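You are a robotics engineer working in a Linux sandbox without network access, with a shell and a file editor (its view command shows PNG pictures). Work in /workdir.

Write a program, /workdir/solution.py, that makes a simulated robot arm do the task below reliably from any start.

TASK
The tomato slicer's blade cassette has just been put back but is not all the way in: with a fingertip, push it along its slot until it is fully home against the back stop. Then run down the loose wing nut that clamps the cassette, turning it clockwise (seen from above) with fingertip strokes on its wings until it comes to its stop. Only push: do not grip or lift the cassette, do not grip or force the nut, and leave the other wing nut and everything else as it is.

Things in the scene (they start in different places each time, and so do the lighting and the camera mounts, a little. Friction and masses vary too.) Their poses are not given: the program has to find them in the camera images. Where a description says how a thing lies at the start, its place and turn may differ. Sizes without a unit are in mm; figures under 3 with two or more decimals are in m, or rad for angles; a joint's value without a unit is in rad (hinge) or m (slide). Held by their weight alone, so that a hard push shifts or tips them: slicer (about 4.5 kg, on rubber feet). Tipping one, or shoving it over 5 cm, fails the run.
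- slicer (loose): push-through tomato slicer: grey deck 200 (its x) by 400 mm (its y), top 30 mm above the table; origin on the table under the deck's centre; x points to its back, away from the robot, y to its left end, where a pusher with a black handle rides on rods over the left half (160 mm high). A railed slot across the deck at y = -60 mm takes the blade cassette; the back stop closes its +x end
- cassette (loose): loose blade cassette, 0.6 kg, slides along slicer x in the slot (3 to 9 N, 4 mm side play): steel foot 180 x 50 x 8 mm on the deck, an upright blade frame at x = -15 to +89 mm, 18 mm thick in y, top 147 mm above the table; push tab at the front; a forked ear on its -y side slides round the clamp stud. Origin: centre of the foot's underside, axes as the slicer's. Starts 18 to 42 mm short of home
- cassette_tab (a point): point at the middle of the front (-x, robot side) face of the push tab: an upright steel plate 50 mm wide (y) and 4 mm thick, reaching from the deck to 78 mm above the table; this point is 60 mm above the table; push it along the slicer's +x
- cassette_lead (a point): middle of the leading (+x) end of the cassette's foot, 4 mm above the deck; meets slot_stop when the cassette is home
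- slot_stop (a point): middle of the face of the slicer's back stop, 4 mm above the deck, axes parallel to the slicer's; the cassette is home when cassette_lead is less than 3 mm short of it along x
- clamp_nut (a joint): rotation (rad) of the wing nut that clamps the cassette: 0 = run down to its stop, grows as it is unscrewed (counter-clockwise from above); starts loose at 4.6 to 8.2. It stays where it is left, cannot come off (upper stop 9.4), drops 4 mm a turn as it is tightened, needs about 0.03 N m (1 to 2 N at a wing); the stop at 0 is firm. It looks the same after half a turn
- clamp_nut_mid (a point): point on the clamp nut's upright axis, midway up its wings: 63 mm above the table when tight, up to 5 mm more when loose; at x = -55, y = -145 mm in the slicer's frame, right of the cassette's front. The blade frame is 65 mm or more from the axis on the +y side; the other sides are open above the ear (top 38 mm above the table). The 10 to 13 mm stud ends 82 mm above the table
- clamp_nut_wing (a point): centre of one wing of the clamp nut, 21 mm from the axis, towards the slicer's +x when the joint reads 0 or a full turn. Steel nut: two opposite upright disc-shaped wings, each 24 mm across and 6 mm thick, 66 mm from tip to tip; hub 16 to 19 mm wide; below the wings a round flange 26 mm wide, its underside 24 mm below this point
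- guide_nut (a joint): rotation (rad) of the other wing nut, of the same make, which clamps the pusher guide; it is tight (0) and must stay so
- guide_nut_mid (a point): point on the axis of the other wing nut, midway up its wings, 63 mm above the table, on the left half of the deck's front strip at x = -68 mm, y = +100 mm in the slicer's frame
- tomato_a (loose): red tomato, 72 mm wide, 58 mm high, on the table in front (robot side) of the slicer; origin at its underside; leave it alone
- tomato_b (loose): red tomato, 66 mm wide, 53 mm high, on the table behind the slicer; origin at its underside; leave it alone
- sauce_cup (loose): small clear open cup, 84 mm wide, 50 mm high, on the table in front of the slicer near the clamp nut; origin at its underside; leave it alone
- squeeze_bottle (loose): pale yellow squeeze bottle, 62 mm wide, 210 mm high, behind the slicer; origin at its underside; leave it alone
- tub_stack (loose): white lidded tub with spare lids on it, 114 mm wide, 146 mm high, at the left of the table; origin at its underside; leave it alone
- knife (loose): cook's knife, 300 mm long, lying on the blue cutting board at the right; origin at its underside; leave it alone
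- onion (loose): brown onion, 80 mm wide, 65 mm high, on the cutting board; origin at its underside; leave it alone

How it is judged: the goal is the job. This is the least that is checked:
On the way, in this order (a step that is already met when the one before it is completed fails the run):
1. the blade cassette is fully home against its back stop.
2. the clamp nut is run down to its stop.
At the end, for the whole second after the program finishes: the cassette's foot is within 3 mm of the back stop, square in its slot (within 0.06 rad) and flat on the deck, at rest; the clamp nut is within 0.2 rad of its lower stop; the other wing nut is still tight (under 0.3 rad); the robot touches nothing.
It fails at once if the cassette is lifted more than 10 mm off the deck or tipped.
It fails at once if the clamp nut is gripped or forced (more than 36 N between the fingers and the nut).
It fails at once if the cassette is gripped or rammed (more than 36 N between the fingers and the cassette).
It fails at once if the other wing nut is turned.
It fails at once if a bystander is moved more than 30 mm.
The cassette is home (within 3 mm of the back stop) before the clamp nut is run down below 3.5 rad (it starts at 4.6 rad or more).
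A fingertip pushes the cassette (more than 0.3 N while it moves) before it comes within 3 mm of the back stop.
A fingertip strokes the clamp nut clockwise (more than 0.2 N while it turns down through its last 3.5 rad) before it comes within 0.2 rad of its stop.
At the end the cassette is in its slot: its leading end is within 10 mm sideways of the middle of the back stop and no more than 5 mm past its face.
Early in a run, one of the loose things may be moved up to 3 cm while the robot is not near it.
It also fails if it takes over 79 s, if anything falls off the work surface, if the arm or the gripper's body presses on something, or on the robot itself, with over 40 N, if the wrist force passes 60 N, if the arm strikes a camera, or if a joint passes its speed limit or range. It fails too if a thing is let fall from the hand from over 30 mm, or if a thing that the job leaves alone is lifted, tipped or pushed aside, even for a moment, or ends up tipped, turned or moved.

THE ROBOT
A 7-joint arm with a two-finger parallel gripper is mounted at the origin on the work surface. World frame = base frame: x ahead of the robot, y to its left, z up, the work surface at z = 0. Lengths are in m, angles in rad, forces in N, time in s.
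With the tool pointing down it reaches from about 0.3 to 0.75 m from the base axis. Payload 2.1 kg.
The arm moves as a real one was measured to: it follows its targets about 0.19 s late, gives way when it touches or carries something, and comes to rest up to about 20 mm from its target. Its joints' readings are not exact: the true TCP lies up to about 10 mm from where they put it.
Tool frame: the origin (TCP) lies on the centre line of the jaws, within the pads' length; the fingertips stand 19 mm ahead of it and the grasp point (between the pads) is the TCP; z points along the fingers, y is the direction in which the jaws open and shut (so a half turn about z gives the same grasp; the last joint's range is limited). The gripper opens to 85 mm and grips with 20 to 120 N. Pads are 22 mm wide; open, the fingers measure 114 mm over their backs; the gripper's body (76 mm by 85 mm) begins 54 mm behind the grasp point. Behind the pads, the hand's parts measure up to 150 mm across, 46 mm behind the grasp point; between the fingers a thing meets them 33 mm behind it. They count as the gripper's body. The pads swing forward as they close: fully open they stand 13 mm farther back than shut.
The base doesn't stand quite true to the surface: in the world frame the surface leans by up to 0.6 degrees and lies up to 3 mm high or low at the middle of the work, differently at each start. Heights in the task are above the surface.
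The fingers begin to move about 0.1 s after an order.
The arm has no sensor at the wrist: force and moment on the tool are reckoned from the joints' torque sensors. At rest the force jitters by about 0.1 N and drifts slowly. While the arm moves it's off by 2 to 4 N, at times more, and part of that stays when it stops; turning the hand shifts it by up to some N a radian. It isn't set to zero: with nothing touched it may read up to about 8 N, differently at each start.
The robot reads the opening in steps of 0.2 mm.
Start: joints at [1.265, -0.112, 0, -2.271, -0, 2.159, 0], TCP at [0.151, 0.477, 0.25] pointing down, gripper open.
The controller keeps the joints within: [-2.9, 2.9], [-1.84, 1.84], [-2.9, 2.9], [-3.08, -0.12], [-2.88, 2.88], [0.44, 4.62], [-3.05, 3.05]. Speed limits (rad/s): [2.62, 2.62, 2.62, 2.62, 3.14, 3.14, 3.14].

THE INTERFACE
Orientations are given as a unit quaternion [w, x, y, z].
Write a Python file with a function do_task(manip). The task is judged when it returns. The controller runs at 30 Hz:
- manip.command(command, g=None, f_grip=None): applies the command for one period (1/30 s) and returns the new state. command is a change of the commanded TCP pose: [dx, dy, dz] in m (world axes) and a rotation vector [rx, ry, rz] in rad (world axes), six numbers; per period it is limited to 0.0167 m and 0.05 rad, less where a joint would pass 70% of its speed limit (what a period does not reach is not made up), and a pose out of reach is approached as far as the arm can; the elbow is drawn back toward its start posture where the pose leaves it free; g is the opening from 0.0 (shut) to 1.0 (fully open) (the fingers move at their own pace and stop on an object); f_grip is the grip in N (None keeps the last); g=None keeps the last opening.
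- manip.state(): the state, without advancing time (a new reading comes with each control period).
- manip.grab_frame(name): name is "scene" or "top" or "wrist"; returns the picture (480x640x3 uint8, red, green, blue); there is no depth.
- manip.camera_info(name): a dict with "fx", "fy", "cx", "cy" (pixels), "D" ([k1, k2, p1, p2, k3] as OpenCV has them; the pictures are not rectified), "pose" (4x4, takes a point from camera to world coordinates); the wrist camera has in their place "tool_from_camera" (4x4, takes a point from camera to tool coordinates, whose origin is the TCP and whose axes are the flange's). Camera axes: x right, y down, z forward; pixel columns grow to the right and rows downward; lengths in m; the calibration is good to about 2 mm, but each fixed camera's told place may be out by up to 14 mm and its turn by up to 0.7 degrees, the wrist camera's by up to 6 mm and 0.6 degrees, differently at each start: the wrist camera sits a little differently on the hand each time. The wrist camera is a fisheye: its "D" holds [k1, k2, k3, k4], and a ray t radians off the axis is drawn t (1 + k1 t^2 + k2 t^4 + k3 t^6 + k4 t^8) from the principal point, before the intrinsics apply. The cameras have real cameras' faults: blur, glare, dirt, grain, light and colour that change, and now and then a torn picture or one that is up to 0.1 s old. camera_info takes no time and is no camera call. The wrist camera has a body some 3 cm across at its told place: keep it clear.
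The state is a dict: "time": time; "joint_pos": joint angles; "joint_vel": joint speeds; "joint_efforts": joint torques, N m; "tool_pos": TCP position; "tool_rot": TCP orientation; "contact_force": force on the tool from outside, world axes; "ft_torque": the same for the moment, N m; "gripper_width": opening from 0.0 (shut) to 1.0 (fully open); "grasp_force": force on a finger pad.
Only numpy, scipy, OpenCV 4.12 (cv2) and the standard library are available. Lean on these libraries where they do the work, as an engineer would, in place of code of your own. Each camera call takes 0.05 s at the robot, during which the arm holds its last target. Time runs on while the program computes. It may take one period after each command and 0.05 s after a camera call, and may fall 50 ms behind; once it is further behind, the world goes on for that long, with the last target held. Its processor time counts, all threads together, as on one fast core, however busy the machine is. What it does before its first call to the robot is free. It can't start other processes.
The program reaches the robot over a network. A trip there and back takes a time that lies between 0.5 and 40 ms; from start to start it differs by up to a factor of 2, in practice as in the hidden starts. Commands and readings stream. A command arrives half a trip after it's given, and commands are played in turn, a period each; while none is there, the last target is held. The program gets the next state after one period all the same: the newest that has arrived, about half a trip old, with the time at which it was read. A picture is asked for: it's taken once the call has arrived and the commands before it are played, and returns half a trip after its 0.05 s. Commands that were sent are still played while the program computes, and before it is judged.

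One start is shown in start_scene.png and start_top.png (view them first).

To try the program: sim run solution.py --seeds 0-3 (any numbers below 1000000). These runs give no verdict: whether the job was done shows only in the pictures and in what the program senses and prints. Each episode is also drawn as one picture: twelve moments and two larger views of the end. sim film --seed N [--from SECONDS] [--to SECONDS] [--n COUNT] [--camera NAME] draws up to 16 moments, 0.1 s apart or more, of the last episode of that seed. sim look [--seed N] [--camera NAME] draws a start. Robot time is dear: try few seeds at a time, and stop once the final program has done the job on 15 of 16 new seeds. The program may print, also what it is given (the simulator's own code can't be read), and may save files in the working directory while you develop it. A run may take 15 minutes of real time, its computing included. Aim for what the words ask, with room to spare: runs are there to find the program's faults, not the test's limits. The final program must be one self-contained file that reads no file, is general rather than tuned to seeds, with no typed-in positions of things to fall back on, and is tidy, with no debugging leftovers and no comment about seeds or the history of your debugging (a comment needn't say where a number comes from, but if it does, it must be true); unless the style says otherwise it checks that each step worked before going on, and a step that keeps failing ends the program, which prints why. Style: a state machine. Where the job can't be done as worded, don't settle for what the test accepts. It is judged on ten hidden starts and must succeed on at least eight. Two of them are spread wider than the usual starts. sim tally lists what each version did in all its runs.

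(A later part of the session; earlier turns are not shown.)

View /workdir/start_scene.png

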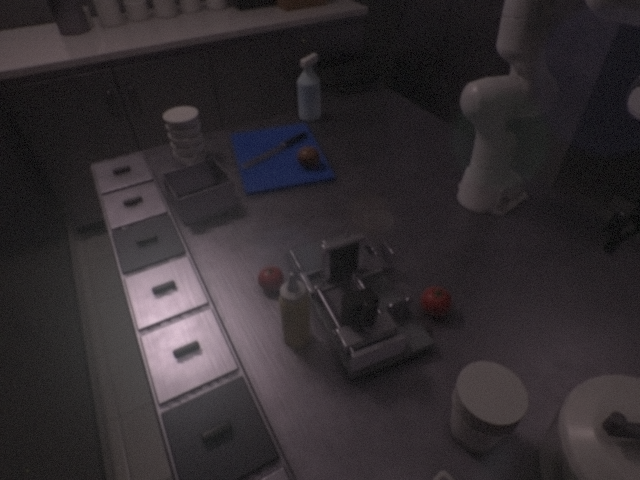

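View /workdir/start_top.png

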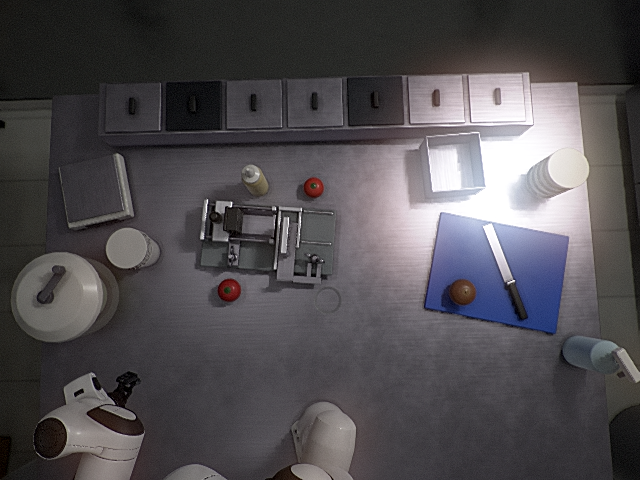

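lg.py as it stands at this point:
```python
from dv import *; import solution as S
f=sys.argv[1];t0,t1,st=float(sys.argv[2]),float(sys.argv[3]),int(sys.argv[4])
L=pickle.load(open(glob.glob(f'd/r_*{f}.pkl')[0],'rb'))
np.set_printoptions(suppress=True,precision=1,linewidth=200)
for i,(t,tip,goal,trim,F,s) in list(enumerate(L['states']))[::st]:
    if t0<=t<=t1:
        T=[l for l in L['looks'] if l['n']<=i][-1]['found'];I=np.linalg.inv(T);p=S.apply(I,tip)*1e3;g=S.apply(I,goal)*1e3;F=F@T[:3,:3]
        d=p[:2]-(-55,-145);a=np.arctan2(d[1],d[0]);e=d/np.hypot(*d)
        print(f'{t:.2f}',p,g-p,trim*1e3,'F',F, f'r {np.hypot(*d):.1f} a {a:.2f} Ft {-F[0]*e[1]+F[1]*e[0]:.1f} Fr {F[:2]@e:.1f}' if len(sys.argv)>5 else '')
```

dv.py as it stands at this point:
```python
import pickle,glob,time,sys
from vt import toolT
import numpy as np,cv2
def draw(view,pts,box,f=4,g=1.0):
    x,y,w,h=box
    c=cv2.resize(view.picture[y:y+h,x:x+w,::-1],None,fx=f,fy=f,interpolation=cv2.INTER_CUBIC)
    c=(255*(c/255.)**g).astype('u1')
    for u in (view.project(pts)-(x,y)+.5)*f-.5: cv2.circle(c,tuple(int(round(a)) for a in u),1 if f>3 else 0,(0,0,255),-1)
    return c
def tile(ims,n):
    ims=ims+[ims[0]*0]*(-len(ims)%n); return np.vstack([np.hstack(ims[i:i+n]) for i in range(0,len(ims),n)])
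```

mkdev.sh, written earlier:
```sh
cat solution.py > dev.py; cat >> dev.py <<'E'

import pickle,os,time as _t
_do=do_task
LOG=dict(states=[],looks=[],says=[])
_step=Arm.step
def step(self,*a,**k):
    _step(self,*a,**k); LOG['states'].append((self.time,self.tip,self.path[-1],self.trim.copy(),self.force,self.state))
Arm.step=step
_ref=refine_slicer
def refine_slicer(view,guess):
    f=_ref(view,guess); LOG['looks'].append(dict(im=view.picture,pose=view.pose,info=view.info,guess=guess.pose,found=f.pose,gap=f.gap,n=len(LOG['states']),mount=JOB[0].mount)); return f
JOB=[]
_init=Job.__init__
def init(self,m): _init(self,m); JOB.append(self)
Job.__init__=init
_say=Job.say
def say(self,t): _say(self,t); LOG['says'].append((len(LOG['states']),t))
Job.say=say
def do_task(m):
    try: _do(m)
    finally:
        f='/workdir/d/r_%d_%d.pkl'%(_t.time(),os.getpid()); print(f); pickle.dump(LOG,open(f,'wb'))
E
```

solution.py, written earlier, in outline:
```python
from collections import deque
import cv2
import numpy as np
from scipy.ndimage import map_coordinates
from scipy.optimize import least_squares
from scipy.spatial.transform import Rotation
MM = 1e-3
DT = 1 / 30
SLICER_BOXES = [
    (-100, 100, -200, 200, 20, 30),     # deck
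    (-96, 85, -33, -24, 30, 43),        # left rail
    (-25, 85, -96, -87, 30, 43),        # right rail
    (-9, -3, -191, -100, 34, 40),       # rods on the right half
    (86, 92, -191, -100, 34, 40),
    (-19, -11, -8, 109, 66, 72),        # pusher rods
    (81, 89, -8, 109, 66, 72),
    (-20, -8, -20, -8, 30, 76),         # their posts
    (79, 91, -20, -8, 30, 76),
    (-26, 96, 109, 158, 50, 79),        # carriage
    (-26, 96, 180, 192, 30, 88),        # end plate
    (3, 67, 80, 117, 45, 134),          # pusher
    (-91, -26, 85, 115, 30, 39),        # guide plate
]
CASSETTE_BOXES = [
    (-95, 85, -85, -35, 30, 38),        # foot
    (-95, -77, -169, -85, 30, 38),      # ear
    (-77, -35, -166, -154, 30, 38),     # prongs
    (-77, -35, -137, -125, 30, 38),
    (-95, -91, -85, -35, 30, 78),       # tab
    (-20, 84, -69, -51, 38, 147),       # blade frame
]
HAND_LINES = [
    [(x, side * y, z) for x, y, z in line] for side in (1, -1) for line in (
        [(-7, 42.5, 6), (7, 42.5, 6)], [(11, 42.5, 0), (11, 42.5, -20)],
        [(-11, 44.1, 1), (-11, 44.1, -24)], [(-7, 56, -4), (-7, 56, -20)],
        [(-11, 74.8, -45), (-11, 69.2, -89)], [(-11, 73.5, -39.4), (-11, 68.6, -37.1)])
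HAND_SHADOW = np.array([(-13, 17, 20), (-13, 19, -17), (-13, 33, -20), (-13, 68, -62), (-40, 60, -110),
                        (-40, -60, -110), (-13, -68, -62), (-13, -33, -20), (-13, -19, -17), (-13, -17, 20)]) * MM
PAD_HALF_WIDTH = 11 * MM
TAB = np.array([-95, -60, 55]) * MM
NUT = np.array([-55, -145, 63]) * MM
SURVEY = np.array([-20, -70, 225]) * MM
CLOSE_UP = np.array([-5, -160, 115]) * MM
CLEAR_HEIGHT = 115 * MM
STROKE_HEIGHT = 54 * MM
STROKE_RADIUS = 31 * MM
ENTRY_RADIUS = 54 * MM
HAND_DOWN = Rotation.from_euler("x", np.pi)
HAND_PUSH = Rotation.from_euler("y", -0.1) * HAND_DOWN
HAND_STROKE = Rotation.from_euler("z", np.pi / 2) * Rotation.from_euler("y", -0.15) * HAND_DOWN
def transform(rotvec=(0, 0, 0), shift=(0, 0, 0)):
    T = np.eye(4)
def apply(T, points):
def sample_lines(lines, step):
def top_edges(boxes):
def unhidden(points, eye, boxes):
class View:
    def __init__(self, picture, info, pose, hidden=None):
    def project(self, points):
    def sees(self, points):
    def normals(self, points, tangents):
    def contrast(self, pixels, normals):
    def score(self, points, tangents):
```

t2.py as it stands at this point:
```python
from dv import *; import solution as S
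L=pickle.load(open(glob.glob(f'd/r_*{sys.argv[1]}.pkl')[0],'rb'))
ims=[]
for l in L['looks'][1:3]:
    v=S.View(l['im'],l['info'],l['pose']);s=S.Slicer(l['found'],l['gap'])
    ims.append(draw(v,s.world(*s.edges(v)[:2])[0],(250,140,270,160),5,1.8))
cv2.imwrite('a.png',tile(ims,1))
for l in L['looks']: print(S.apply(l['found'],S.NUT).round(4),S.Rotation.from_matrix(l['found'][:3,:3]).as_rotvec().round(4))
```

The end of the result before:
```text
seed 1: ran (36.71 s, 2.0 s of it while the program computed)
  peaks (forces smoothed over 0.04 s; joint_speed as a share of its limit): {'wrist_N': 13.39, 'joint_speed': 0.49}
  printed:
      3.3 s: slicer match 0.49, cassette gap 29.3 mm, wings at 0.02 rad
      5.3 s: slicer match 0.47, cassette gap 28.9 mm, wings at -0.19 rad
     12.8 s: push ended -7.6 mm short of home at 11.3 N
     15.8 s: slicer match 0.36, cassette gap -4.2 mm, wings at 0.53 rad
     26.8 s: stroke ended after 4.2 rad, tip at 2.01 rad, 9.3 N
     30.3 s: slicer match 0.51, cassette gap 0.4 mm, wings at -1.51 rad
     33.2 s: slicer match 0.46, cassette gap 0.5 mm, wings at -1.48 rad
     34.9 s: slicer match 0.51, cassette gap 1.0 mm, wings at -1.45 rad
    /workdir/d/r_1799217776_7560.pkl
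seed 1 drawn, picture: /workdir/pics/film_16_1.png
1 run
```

```bash
cd /workdir; python3 lg.py 7560 7.5 13.5 6;python3 lg.py 7560 17.5 28 5 1; cat > t2.py <<'E'
from dv import *; import solution as S
L=pickle.load(open(glob.glob(f'd/r_*{sys.argv[1]}.pkl')[0],'rb'))
ims=[]
for l in L['looks'][:6]:
    v=S.View(l['im'],l['info'],l['pose']);s=S.Slicer(l['found'],l['gap'])
    ims.append(draw(v,s.world(*s.edges(v)[:2])[0],(240,110,200,170),4,1.0))
cv2.imwrite('a.png',tile(ims,2))
for l in L['looks']: print(S.apply(l['found'],S.NUT).round(4),S.Rotation.from_matrix(l['found'][:3,:3]).as_rotvec().round(4))
E
python3 t2.py 7560
```

View /workdir/a.png

```text
7.62 [-147.6  -59.4  115.4] [-1.3 -0.6 -3.6] [0. 0. 0.] F [-0.1  0.2  0. ] 
7.82 [-148.7  -59.4  112.9] [ -0.4  -0.4 -14.8] [0. 0. 0.] F [ 0.4 -0.   1.5] 
8.02 [-150.4  -59.2  102.9] [  1.2  -0.2 -20.9] [0. 0. 0.] F [ 0.4 -0.3  2.1] 
8.22 [-151.4  -59.    86.6] [  2.  -0. -19.] [0. 0. 0.] F [0.1 1.1 1.4] 
8.42 [-151.7  -58.9   70.9] [  2.2   0.  -11.5] [0. 0. 0.] F [-0.7  0.8  1.2] 
8.62 [-152.5  -58.6   60.8] [ 3.  -0.2 -2. ] [0. 0. 0.] F [-0.7  1.   1.1] 
8.82 [-152.8  -58.3   58.8] [ 3.3 -0.5 -0.1] [ 0.5  0.1 -0. ] F [-0.6  1.   1.4] 
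9.02 [-152.4  -58.6   59. ] [ 4.5 -0.3 -0.2] [ 1.   0.1 -0. ] F [ 0.   0.  -0.3] 
9.22 [-152.   -58.9   59.2] [ 9.2  0.  -0.4] [ 1.1  0.1 -0.1] F [ 0.  -0.3 -0.3] 
9.42 [-148.7  -58.7   60.2] [10.9 -0.1 -1.5] [ 1.1  0.1 -0.3] F [-0.6  0.2 -1. ] 
9.62 [-143.7  -58.7   60. ] [10.9 -0.1 -1.4] [ 1.1  0.  -0.6] F [-0.2  0.2 -0.7] 
9.82 [-138.6  -58.9   59. ] [10.7  0.  -0.4] [ 1.1  0.  -0.9] F [-0.9  0.1 -0.2] 
10.02 [-133.2  -58.8   58.5] [10.4  0.  -0. ] [ 1.1  0.  -0.9] F [-1.4 -0.3 -1.6] 
10.22 [-129.7  -58.7   58.4] [11.9 -0.2  0. ] [ 1.1  0.  -0.9] F [-1.6 -0.9 -0.5] 
10.42 [-124.8  -58.7   58.4] [12.  -0.1  0. ] [ 1.1 -0.  -0.8] F [-2.  -0.7 -0.5] 
10.62 [-119.2  -58.8   58.2] [11.4 -0.1  0.1] [ 1.1 -0.1 -0.8] F [-1.4  0.1 -0.8] 
10.82 [-113.6  -58.7   58.2] [10.8 -0.1  0.1] [ 1.1 -0.1 -0.7] F [-1.4 -0.6 -0.6] 
11.02 [-108.4  -58.7   58.1] [ 9.3 -0.1  0.2] [ 1.1 -0.1 -0.7] F [-1.3 -0.1 -0.9] 
11.22 [-104.4  -58.8   58. ] [ 8.2 -0.1  0.2] [ 1.1 -0.1 -0.6] F [-1.5 -0.4 -0.9] 
11.42 [-101.4  -58.8   58. ] [ 8.2 -0.   0.2] [ 1.1 -0.1 -0.5] F [-1.5 -0.7 -0.8] 
11.62 [-99.4 -58.8  57.9] [ 9.3 -0.   0.2] [ 1.1 -0.1 -0.5] F [-2.9 -0.9  0.9] 
11.82 [-99.3 -58.9  58. ] [12.2  0.   0.1] [ 1.1 -0.1 -0.4] F [-4.2 -1.   0.4] 
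12.02 [-99.2 -59.   58. ] [15.1  0.1  0.1] [ 1.1 -0.1 -0.3] F [-5.7 -1.5  1.4] 
12.22 [-99.1 -59.1  58.1] [18.   0.2 -0. ] [ 1.1 -0.1 -0.3] F [-7.  -1.6  2.3] 
12.42 [-99.1 -59.1  58.1] [20.9  0.3 -0.1] [ 1.1 -0.  -0.3] F [-8.7 -1.7  3.5] 
12.62 [-99.  -59.2  58.2] [23.8  0.3 -0.2] [ 1.1  0.1 -0.2] F [-10.1  -1.3   5. ] 
12.82 [-98.9 -59.3  58.2] [24.5  0.4 -0.2] [ 1.   0.1 -0.2] F [-11.9  -1.    6. ] 
13.02 [-98.9 -59.3  58.3] [10.1  0.4 -0.1] [ 1.   0.1 -0.2] F [-11.4  -1.1   5.9] 
13.22 [-99.6 -59.3  57.9] [-9.4  0.4  0.5] [ 1.   0.1 -0.2] F [-5.  -1.   4.6] 
13.42 [-104.5  -58.9   53.8] [-16.7   0.    4.7] [ 1.   0.1 -0.2] F [ 1.6 -0.6  0.1] 
17.54 [ -12.7 -179.2  109.3] [-10.1  -2.8   5.8] [ 1.   0.1 -0.2] F [ 5.  -0.6 -1.5] r 54.4 a -0.68 Ft 2.7 Fr 4.3
17.71 [ -17.4 -184.6  108.5] [-7.7 -1.9  6.5] [ 1.   0.1 -0.2] F [ 6.2  0.1 -1.9] r 54.6 a -0.81 Ft 4.6 Fr 4.2
17.88 [ -22.6 -188.7  107.6] [-4.2 -1.   7.4] [ 1.   0.1 -0.2] F [ 7.5 -0.  -0.9] r 54.4 a -0.93 Ft 6.0 Fr 4.5
18.04 [ -26.6 -191.7  107.2] [-1.1  0.3  7.8] [ 1.   0.1 -0.2] F [ 7.2  0.5 -1.8] r 54.7 a -1.02 Ft 6.4 Fr 3.3
18.21 [ -28.1 -193.5  108. ] [0.4 1.9 7. ] [ 1.   0.1 -0.2] F [ 8.  -0.6 -1.3] r 55.4 a -1.06 Ft 6.7 Fr 4.4
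18.38 [ -28.2 -193.6  108.4] [0.5 2.  6.6] [ 1.   0.1 -0.2] F [ 7.8 -0.4 -1.2] r 55.5 a -1.07 Ft 6.6 Fr 4.1
18.54 [ -28.3 -193.4  108.4] [0.5 1.8 5.2] [ 1.   0.1 -0.2] F [-0.2  0.  -0.2] r 55.3 a -1.07 Ft -0.2 Fr -0.1
18.71 [ -28.2 -193.3  108.4] [ 0.5  1.7 -2. ] [ 1.   0.1 -0.2] F [-0.  -0.1 -0.3] r 55.2 a -1.06 Ft -0.1 Fr 0.1
18.88 [ -28.8 -192.8  106.7] [  1.1   1.2 -11.7] [ 1.   0.1 -0.2] F [ 0.  -0.5  0.4] r 54.5 a -1.07 Ft -0.2 Fr 0.4
19.04 [ -31.7 -191.4   98.7] [  4.   -0.2 -16.9] [ 1.   0.1 -0.2] F [ 0.2 -1.   0.7] r 51.9 a -1.11 Ft -0.3 Fr 1.0
19.21 [ -32.6 -191.    86.3] [  4.8  -0.6 -17.2] [ 1.   0.1 -0.2] F [-0.2 -0.1  1.1] r 51.2 a -1.12 Ft -0.3 Fr 0.0
19.38 [ -32.4 -191.3   72.2] [  4.7  -0.3 -13.2] [ 1.   0.1 -0.2] F [ 1.   0.1 -0. ] r 51.5 a -1.12 Ft 0.9 Fr 0.3
19.54 [ -32.5 -191.4   60.4] [ 4.8 -0.2 -6.3] [ 1.   0.1 -0.2] F [-0.2 -0.5  0.1] r 51.6 a -1.12 Ft -0.4 Fr 0.4
19.71 [ -32.7 -191.4   53.5] [ 5.  -0.2  0.5] [ 1.   0.1 -0.2] F [-0.8  0.2  0.3] r 51.5 a -1.12 Ft -0.7 Fr -0.6
19.88 [ -32.7 -191.4   52.3] [ 5.  -0.2  1.7] [ 1.6  0.3 -0. ] F [-1.  -0.3 -0. ] r 51.5 a -1.12 Ft -1.1 Fr -0.2
20.04 [ -32.2 -191.5   52.6] [ 4.5 -0.1  1.4] [2.6 0.5 0.3] F [-1.2 -0.3 -0.3] r 51.8 a -1.12 Ft -1.2 Fr -0.2
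20.21 [ -30.6 -192.    53.8] [2.8 0.4 0.2] [3.3 0.8 0.5] F [-1.3  0.1 -0.7] r 53.0 a -1.09 Ft -1.1 Fr -0.7
20.38 [ -29.8 -191.9   54.2] [-0.   3.9 -0.2] [3.3 0.8 0.5] F [-1.3 -0.  -1.5] r 53.2 a -1.08 Ft -1.1 Fr -0.6
20.54 [ -29.5 -190.4   54.2] [-4.6  9.7 -0.2] [3.3 0.8 0.5] F [-0.9 -0.9 -1.2] r 52.0 a -1.06 Ft -1.2 Fr 0.3
20.71 [ -30.4 -185.1   52.6] [-7.1 10.1  1.4] [3.3 0.8 0.5] F [-0.6 -1.9  0.6] r 47.1 a -1.02 Ft -1.5 Fr 1.3
20.88 [ -32.5 -178.9   49.3] [-8.5  5.6  4.7] [3.  0.7 0.9] F [ 0.5 -0.1 -1.1] r 40.7 a -0.98 Ft 0.4 Fr 0.4
21.04 [ -34.9 -176.    47.8] [-10.4   3.8   6.2] [2.5 0.6 2. ] F [ 1.5  0.7 -1.2] r 36.9 a -1.00 Ft 1.6 Fr 0.2
21.21 [ -38.6 -174.9   49.9] [-10.3   3.3   4.1] [2.1 0.5 3.1] F [ 2.1 -0.  -2.3] r 34.1 a -1.07 Ft 1.8 Fr 1.0
21.38 [ -42.6 -173.9   53. ] [-9.5  2.4  1. ] [1.8 0.4 3.7] F [ 1.6  1.4 -1.7] r 31.4 a -1.16 Ft 2.0 Fr -0.6
21.54 [ -46.6 -172.9   53.5] [-8.7  1.1  0.6] [1.5 0.4 3.8] F [ 1.6  1.6 -0.9] r 29.2 a -1.28 Ft 2.0 Fr -1.1
21.71 [ -50.2 -172.1   51.7] [-8.2 -0.3  2.3] [1.3 0.3 4. ] F [ 1.3  1.3 -0.6] r 27.5 a -1.40 Ft 1.5 Fr -1.0
21.88 [ -53.3 -171.4   50.9] [-8.6 -1.7  3.1] [1.1 0.3 4.6] F [ 2.2  1.6 -0.7] r 26.5 a -1.51 Ft 2.3 Fr -1.5
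22.04 [ -56.6 -171.7   52.1] [-9.1 -1.8  1.9] [0.9 0.2 5.1] F [ 1.3  1.4 -2. ] r 26.7 a -1.63 Ft 1.2 Fr -1.5
22.21 [ -60.3 -172.3   53.6] [-9.2 -0.9  0.4] [0.8 0.2 5.4] F [ 1.6  1.5 -1.8] r 27.8 a -1.76 Ft 1.3 Fr -1.8
22.38 [ -64.3 -172.1   53.6] [-8.9 -0.   0.5] [0.6 0.2 5.4] F [ 1.8  1.3 -1. ] r 28.7 a -1.90 Ft 1.3 Fr -1.8
22.54 [ -68.5 -171.2   52.7] [-8.2  0.9  1.3] [0.5 0.1 5.6] F [ 1.7  1.3 -0.7] r 29.5 a -2.04 Ft 0.9 Fr -2.0
22.71 [ -72.4 -170.3   52.5] [-7.4  2.4  1.5] [0.5 0.1 5.9] F [ 1.6  2.  -0.9] r 30.6 a -2.17 Ft 0.2 Fr -2.5
22.88 [ -76.  -169.3   53.2] [-6.2  4.5  0.8] [0.4 0.1 6.1] F [ 2.3  1.5 -0.8] r 32.2 a -2.28 Ft 0.8 Fr -2.6
23.04 [ -79.1 -167.7   54. ] [-4.7  6.5  0.1] [0.3 0.1 6.2] F [ 1.6  1.8 -0.7] r 33.2 a -2.39 Ft -0.3 Fr -2.4
23.21 [ -81.3 -164.4   53.9] [-3.6  6.9  0.1] [0.3 0.1 6.2] F [ 1.7  1.4 -0.8] r 32.7 a -2.51 Ft -0.1 Fr -2.1
23.38 [ -82.8 -160.5   53.5] [-2.9  6.7  0.6] [0.2 0.1 6.3] F [ 1.3  0.5 -0.9] r 31.8 a -2.63 Ft 0.2 Fr -1.3
23.54 [ -83.8 -157.    53.4] [-2.6  6.8  0.7] [0.2 0.  6.4] F [ 1.5  1.  -1. ] r 31.2 a -2.75 Ft -0.4 Fr -1.8
23.71 [ -84.6 -153.6   53.7] [-2.2  7.1  0.3] [0.2 0.  6.5] F [ 1.6  0.6 -1.4] r 30.8 a -2.86 Ft -0.1 Fr -1.7
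23.88 [ -85.  -151.7   53.7] [-1.8  9.   0.3] [0.1 0.  6.6] F [ 1.6 -1.  -1.6] r 30.8 a -2.92 Ft 1.3 Fr -1.4
24.04 [ -85.6 -149.1   53.7] [-0.8 10.1  0.3] [0.1 0.  6.6] F [ 1.2 -0.6 -1.8] r 30.9 a -3.01 Ft 0.8 Fr -1.1
24.21 [ -86.  -145.6   53.6] [ 0.5 10.2  0.4] [0.1 0.  6.7] F [ 0.1 -0.5 -1.3] r 31.0 a -3.12 Ft 0.5 Fr -0.1
24.38 [ -86.  -142.    53.5] [ 1.9 10.   0.5] [0.1 0.  6.8] F [-0.3 -0.2 -1.2] r 31.2 a 3.04 Ft 0.2 Fr 0.2
24.54 [ -85.5 -138.4   53.5] [3.2 9.7 0.5] [0.1 0.  6.9] F [-0.3 -0.1 -1.9] r 31.2 a 2.93 Ft 0.2 Fr 0.2
24.71 [ -84.8 -135.    53.5] [4.6 9.3 0.5] [0.1 0.  7. ] F [ 0.3 -0.1 -1.9] r 31.5 a 2.82 Ft -0.1 Fr -0.3
24.88 [ -83.8 -131.7   53.7] [6.1 8.7 0.4] [0.1 0.  7.1] F [ 0.1 -0.6 -2.3] r 31.7 a 2.71 Ft 0.5 Fr -0.4
25.04 [ -82.7 -129.    53.9] [7.9 8.3 0.2] [0.  0.  7.1] F [ 0.7 -1.  -2.9] r 31.9 a 2.62 Ft 0.5 Fr -1.1
25.21 [ -81.8 -127.1   54. ] [10.1  8.2  0. ] [0.  0.  7.2] F [ 0.9 -1.1 -2.1] r 32.2 a 2.55 Ft 0.4 Fr -1.4
25.38 [ -80.7 -125.2   54.4] [12.4  7.7 -0.3] [0.  0.  7.2] F [ 0.5 -0.6 -2.5] r 32.5 a 2.49 Ft 0.2 Fr -0.8
25.54 [ -79.2 -123.1   55.1] [14.3  6.5 -1.1] [0. 0. 7.] F [-0.3 -0.3 -3.1] r 32.6 a 2.41 Ft 0.4 Fr -0.0
25.71 [ -77.3 -121.2   56.1] [15.9  5.  -2.1] [0.  0.  6.7] F [-0.3 -0.  -3.4] r 32.6 a 2.32 Ft 0.2 Fr 0.2
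25.88 [ -75.  -119.7   56.3] [17.   3.5 -2.3] [0.  0.  6.3] F [-0.8  0.8 -3. ] r 32.3 a 2.24 Ft 0.1 Fr 1.1
26.04 [ -71.6 -118.2   56.1] [17.   1.9 -2.1] [0.  0.  5.8] F [-1.2  0.6 -2. ] r 31.5 a 2.13 Ft 0.7 Fr 1.1
26.21 [ -69.6 -117.7   55.9] [18.3  1.  -1.8] [0.  0.  5.5] F [-5.8  1.   0.4] r 31.0 a 2.06 Ft 4.6 Fr 3.6
26.38 [ -69.3 -117.6   55.9] [21.4  0.4 -1.8] [0.  0.  5.1] F [-6.7  1.1  0.4] r 30.9 a 2.05 Ft 5.4 Fr 4.1
26.54 [ -68.4 -117.1   55.8] [23.7 -1.  -1.8] [0.  0.  4.7] F [-7.5  1.4  0.3] r 30.9 a 2.02 Ft 6.2 Fr 4.5
26.71 [ -68.2 -116.8   55.7] [26.5 -2.7 -1.6] [0.  0.  4.4] F [-9.6  0.8  2.3] r 31.1 a 2.01 Ft 8.4 Fr 4.8
26.88 [ -68.2 -116.9   55.7] [28.4 -4.1 -1.7] [0.  0.  4.1] F [-10.9   1.1   3.1] r 31.1 a 2.01 Ft 9.4 Fr 5.7
27.04 [ -68.3 -116.9   55.7] [17.6 -4.  -1.7] [0.  0.  4.1] F [-11.3   1.8   2.8] r 31.1 a 2.01 Ft 9.4 Fr 6.5
27.21 [ -68.8 -116.9   55.4] [ 1.  -4.  -1.4] [0.  0.  4.1] F [-8.6  1.9  2.7] r 31.3 a 2.03 Ft 6.9 Fr 5.5
27.38 [ -70.  -117.    55.1] [-8.7 -3.9 -1.1] [0.  0.  4.1] F [-1.5  2.5  1.1] r 31.7 a 2.06 Ft 0.1 Fr 2.9
27.54 [ -73.9 -118.3   52.6] [-4.1 -2.2  9.1] [0.  0.  4.1] F [ 1.   1.3 -1.4] r 32.7 a 2.19 Ft -1.5 Fr 0.5
27.71 [ -75.3 -119.7   54.2] [ 0.5  0.7 30.3] [0.  0.  4.1] F [ 1.   1.6 -1.9] r 32.4 a 2.25 Ft -1.8 Fr 0.7
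27.88 [ -70.7 -120.2   69.5] [-0.9  2.7 37.8] [0.  0.  4.1] F [ 1.   1.9 -2.9] r 29.4 a 2.14 Ft -1.8 Fr 1.1
[0.5221 0.0818 0.0622] [-0.0095 -0.0062  0.2799]
[0.5149 0.0821 0.0619] [-0.0207 -0.0134  0.2839]
[0.5183 0.0725 0.0627] [-1.000e-04 -3.000e-04  2.969e-01]
[0.5199 0.0831 0.0612] [-0.0194 -0.0052  0.2977]
[0.5225 0.077  0.0582] [-0.0209 -0.0172  0.2834]
[0.5245 0.0764 0.059 ] [-0.0219 -0.0166  0.281 ]
```

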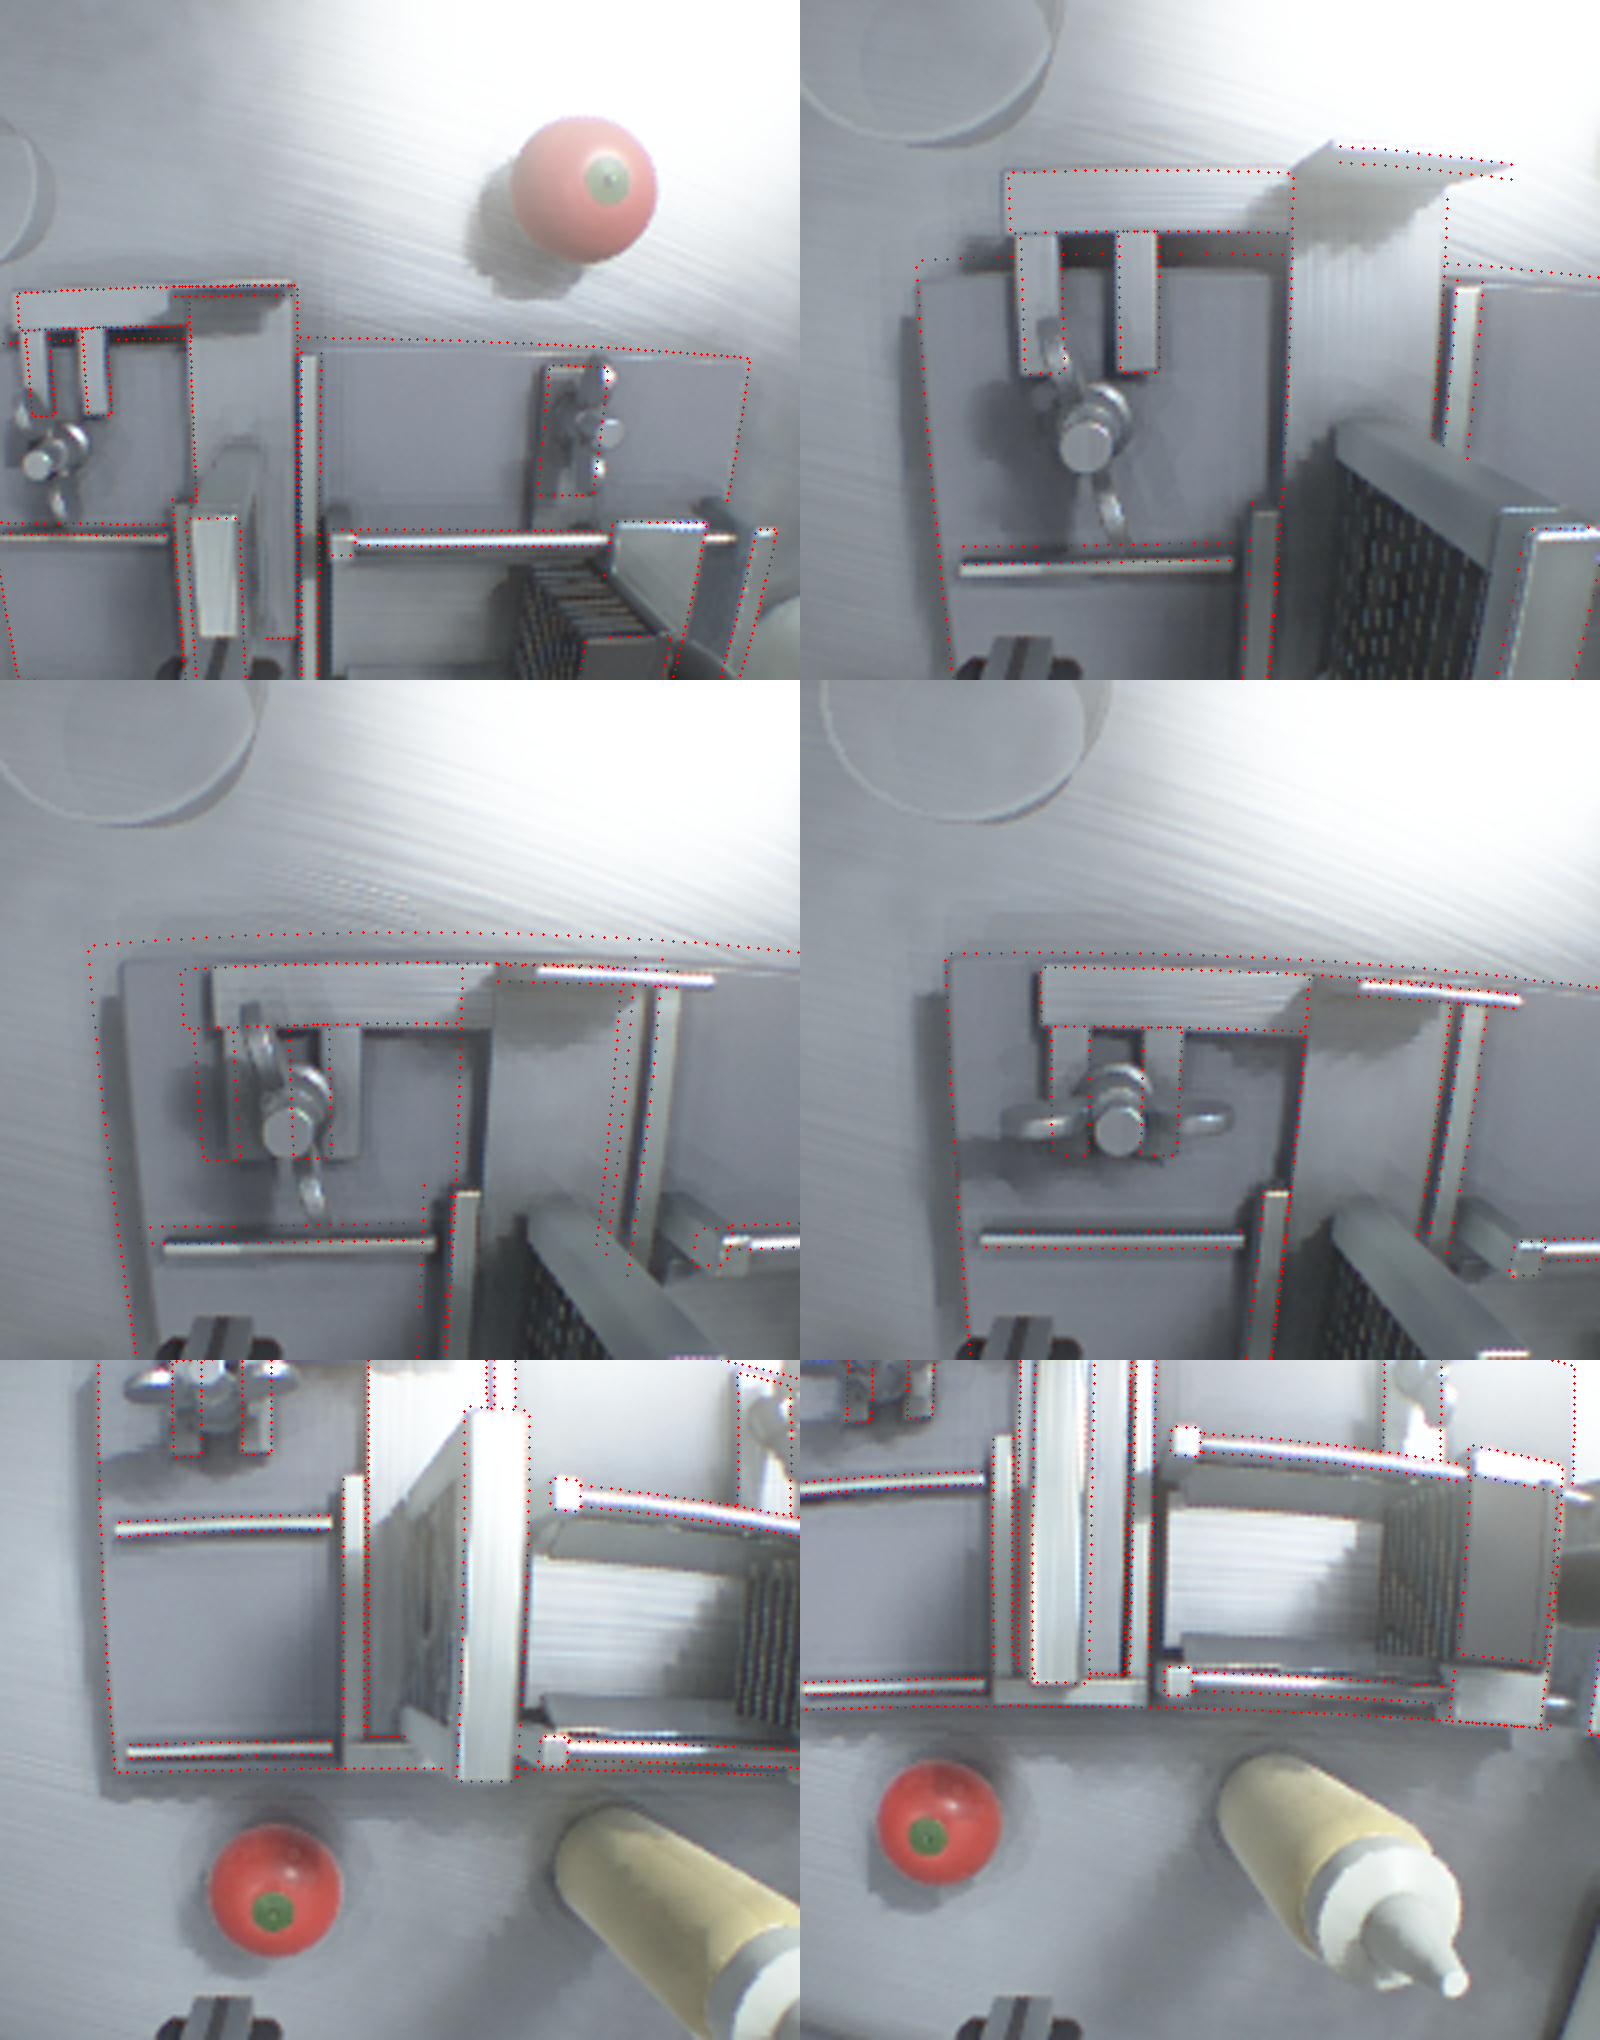

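```bash
cd /workdir; sh mkdev.sh; cat >> dev.py <<'E'
def ins(self):
    self.look(np.array([0,-.13,.16]),.03); self.look(CLOSE_UP,.03)
Job.inspect=ins
E
sim run dev.py --seeds 2-13 | grep -v -e peaks -e printed -e drawn; cat > t4.py <<'E'
from dv import *; import solution as S
ims=[]
for f in sorted(glob.glob('d/r_*'))[2:]:
    l=pickle.load(open(f,'rb'))['looks'][2]
    v=S.View(l['im'],l['info'],l['pose']);s=S.Slicer(l['found'],l['gap'])
    ims.append(draw(v,s.world(*s.edges(v)[:2])[0],(255,130,170,145),3,1.0))
cv2.imwrite('a.png',tile(ims,3))
E
python3 t4.py
```

View /workdir/a.png

```text
seed 2: ran (10.22 s, 1.23 s of it while the program computed)
      4.9 s: slicer match 0.52, cassette gap 27.6 mm, wings at -0.25 rad
      6.7 s: slicer match 0.53, cassette gap 28.7 mm, wings at -0.70 rad
      8.4 s: slicer match 0.53, cassette gap 29.5 mm, wings at -0.70 rad
    /workdir/d/r_1799217827_9350.pkl
seed 3: ran (9.1 s, 1.13 s of it while the program computed)
      3.9 s: slicer match 0.54, cassette gap 40.0 mm, wings at 0.83 rad
      5.6 s: slicer match 0.53, cassette gap 40.3 mm, wings at 0.89 rad
      7.3 s: slicer match 0.51, cassette gap 40.4 mm, wings at 0.89 rad
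    /workdir/d/r_1799217826_9351.pkl
seed 4: ran (9.48 s, 1.15 s of it while the program computed)
      4.2 s: slicer match 0.55, cassette gap 28.8 mm, wings at -1.21 rad
      6.0 s: slicer match 0.49, cassette gap 27.4 mm, wings at 1.40 rad
      7.7 s: slicer match 0.48, cassette gap 27.7 mm, wings at 1.43 rad
    /workdir/d/r_1799217827_9352.pkl
seed 5: ran (9.26 s, 1.11 s of it while the program computed)
      4.0 s: slicer match 0.52, cassette gap 35.6 mm, wings at 1.37 rad
      5.8 s: slicer match 0.53, cassette gap 34.8 mm, wings at 1.40 rad
      7.5 s: slicer match 0.51, cassette gap 34.5 mm, wings at 1.37 rad
    /workdir/d/r_1799217826_9357.pkl
seed 6: ran (8.88 s, 1.17 s of it while the program computed)
      3.7 s: slicer match 0.55, cassette gap 19.0 mm, wings at 0.56 rad
      5.4 s: slicer match 0.51, cassette gap 16.5 mm, wings at 0.71 rad
      7.1 s: slicer match 0.50, cassette gap 16.6 mm, wings at 0.74 rad
    /workdir/d/r_1799217841_12278.pkl
seed 7: ran (9.11 s, 1.12 s of it while the program computed)
      3.9 s: slicer match 0.55, cassette gap 30.1 mm, wings at 0.38 rad
      5.6 s: slicer match 0.54, cassette gap 29.7 mm, wings at 0.62 rad
      7.3 s: slicer match 0.52, cassette gap 29.6 mm, wings at 0.56 rad
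    /workdir/d/r_1799217842_12281.pkl
seed 8: ran (8.93 s, 1.2 s of it while the program computed)
      3.6 s: slicer match 0.53, cassette gap 22.0 mm, wings at -0.10 rad
      5.4 s: slicer match 0.52, cassette gap 19.1 mm, wings at -0.13 rad
      7.1 s: slicer match 0.50, cassette gap 19.2 mm, wings at -1.33 rad
    /workdir/d/r_1799217843_12284.pkl
seed 9: ran (9.3 s, 1.18 s of it while the program computed)
      4.0 s: slicer match 0.51, cassette gap 25.6 mm, wings at -1.57 rad
      5.7 s: slicer match 0.54, cassette gap 23.2 mm, wings at 1.52 rad
      7.5 s: slicer match 0.55, cassette gap 23.4 mm, wings at -1.42 rad
    /workdir/d/r_1799217843_12288.pkl
seed 10: ran (9.47 s, 1.11 s of it while the program computed)
      4.2 s: slicer match 0.57, cassette gap 27.2 mm, wings at -0.37 rad
      6.0 s: slicer match 0.49, cassette gap 25.2 mm, wings at -0.25 rad
      7.7 s: slicer match 0.48, cassette gap 24.5 mm, wings at -0.16 rad
    /workdir/d/r_1799217857_15102.pkl
seed 11: ran (8.87 s, 1.15 s of it while the program computed)
      3.6 s: slicer match 0.48, cassette gap 38.3 mm, wings at 1.55 rad
      5.4 s: slicer match 0.46, cassette gap 37.1 mm, wings at -1.42 rad
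      7.1 s: slicer match 0.47, cassette gap 37.1 mm, wings at -1.48 rad
    /workdir/d/r_1799217858_15209.pkl
seed 12: ran (8.65 s, 1.1 s of it while the program computed)
      3.5 s: slicer match 0.55, cassette gap 31.8 mm, wings at 1.55 rad
      5.2 s: slicer match 0.49, cassette gap 30.0 mm, wings at -1.42 rad
      6.9 s: slicer match 0.44, cassette gap 31.4 mm, wings at 1.55 rad
    /workdir/d/r_1799217859_15311.pkl
seed 13: ran (8.83 s, 1.16 s of it while the program computed)
      3.6 s: slicer match 0.52, cassette gap 36.9 mm, wings at 1.43 rad
      5.4 s: slicer match 0.56, cassette gap 42.1 mm, wings at -1.57 rad
      7.1 s: slicer match 0.56, cassette gap 41.7 mm, wings at 1.52 rad
    /workdir/d/r_1799217860_15314.pkl
12 run
```

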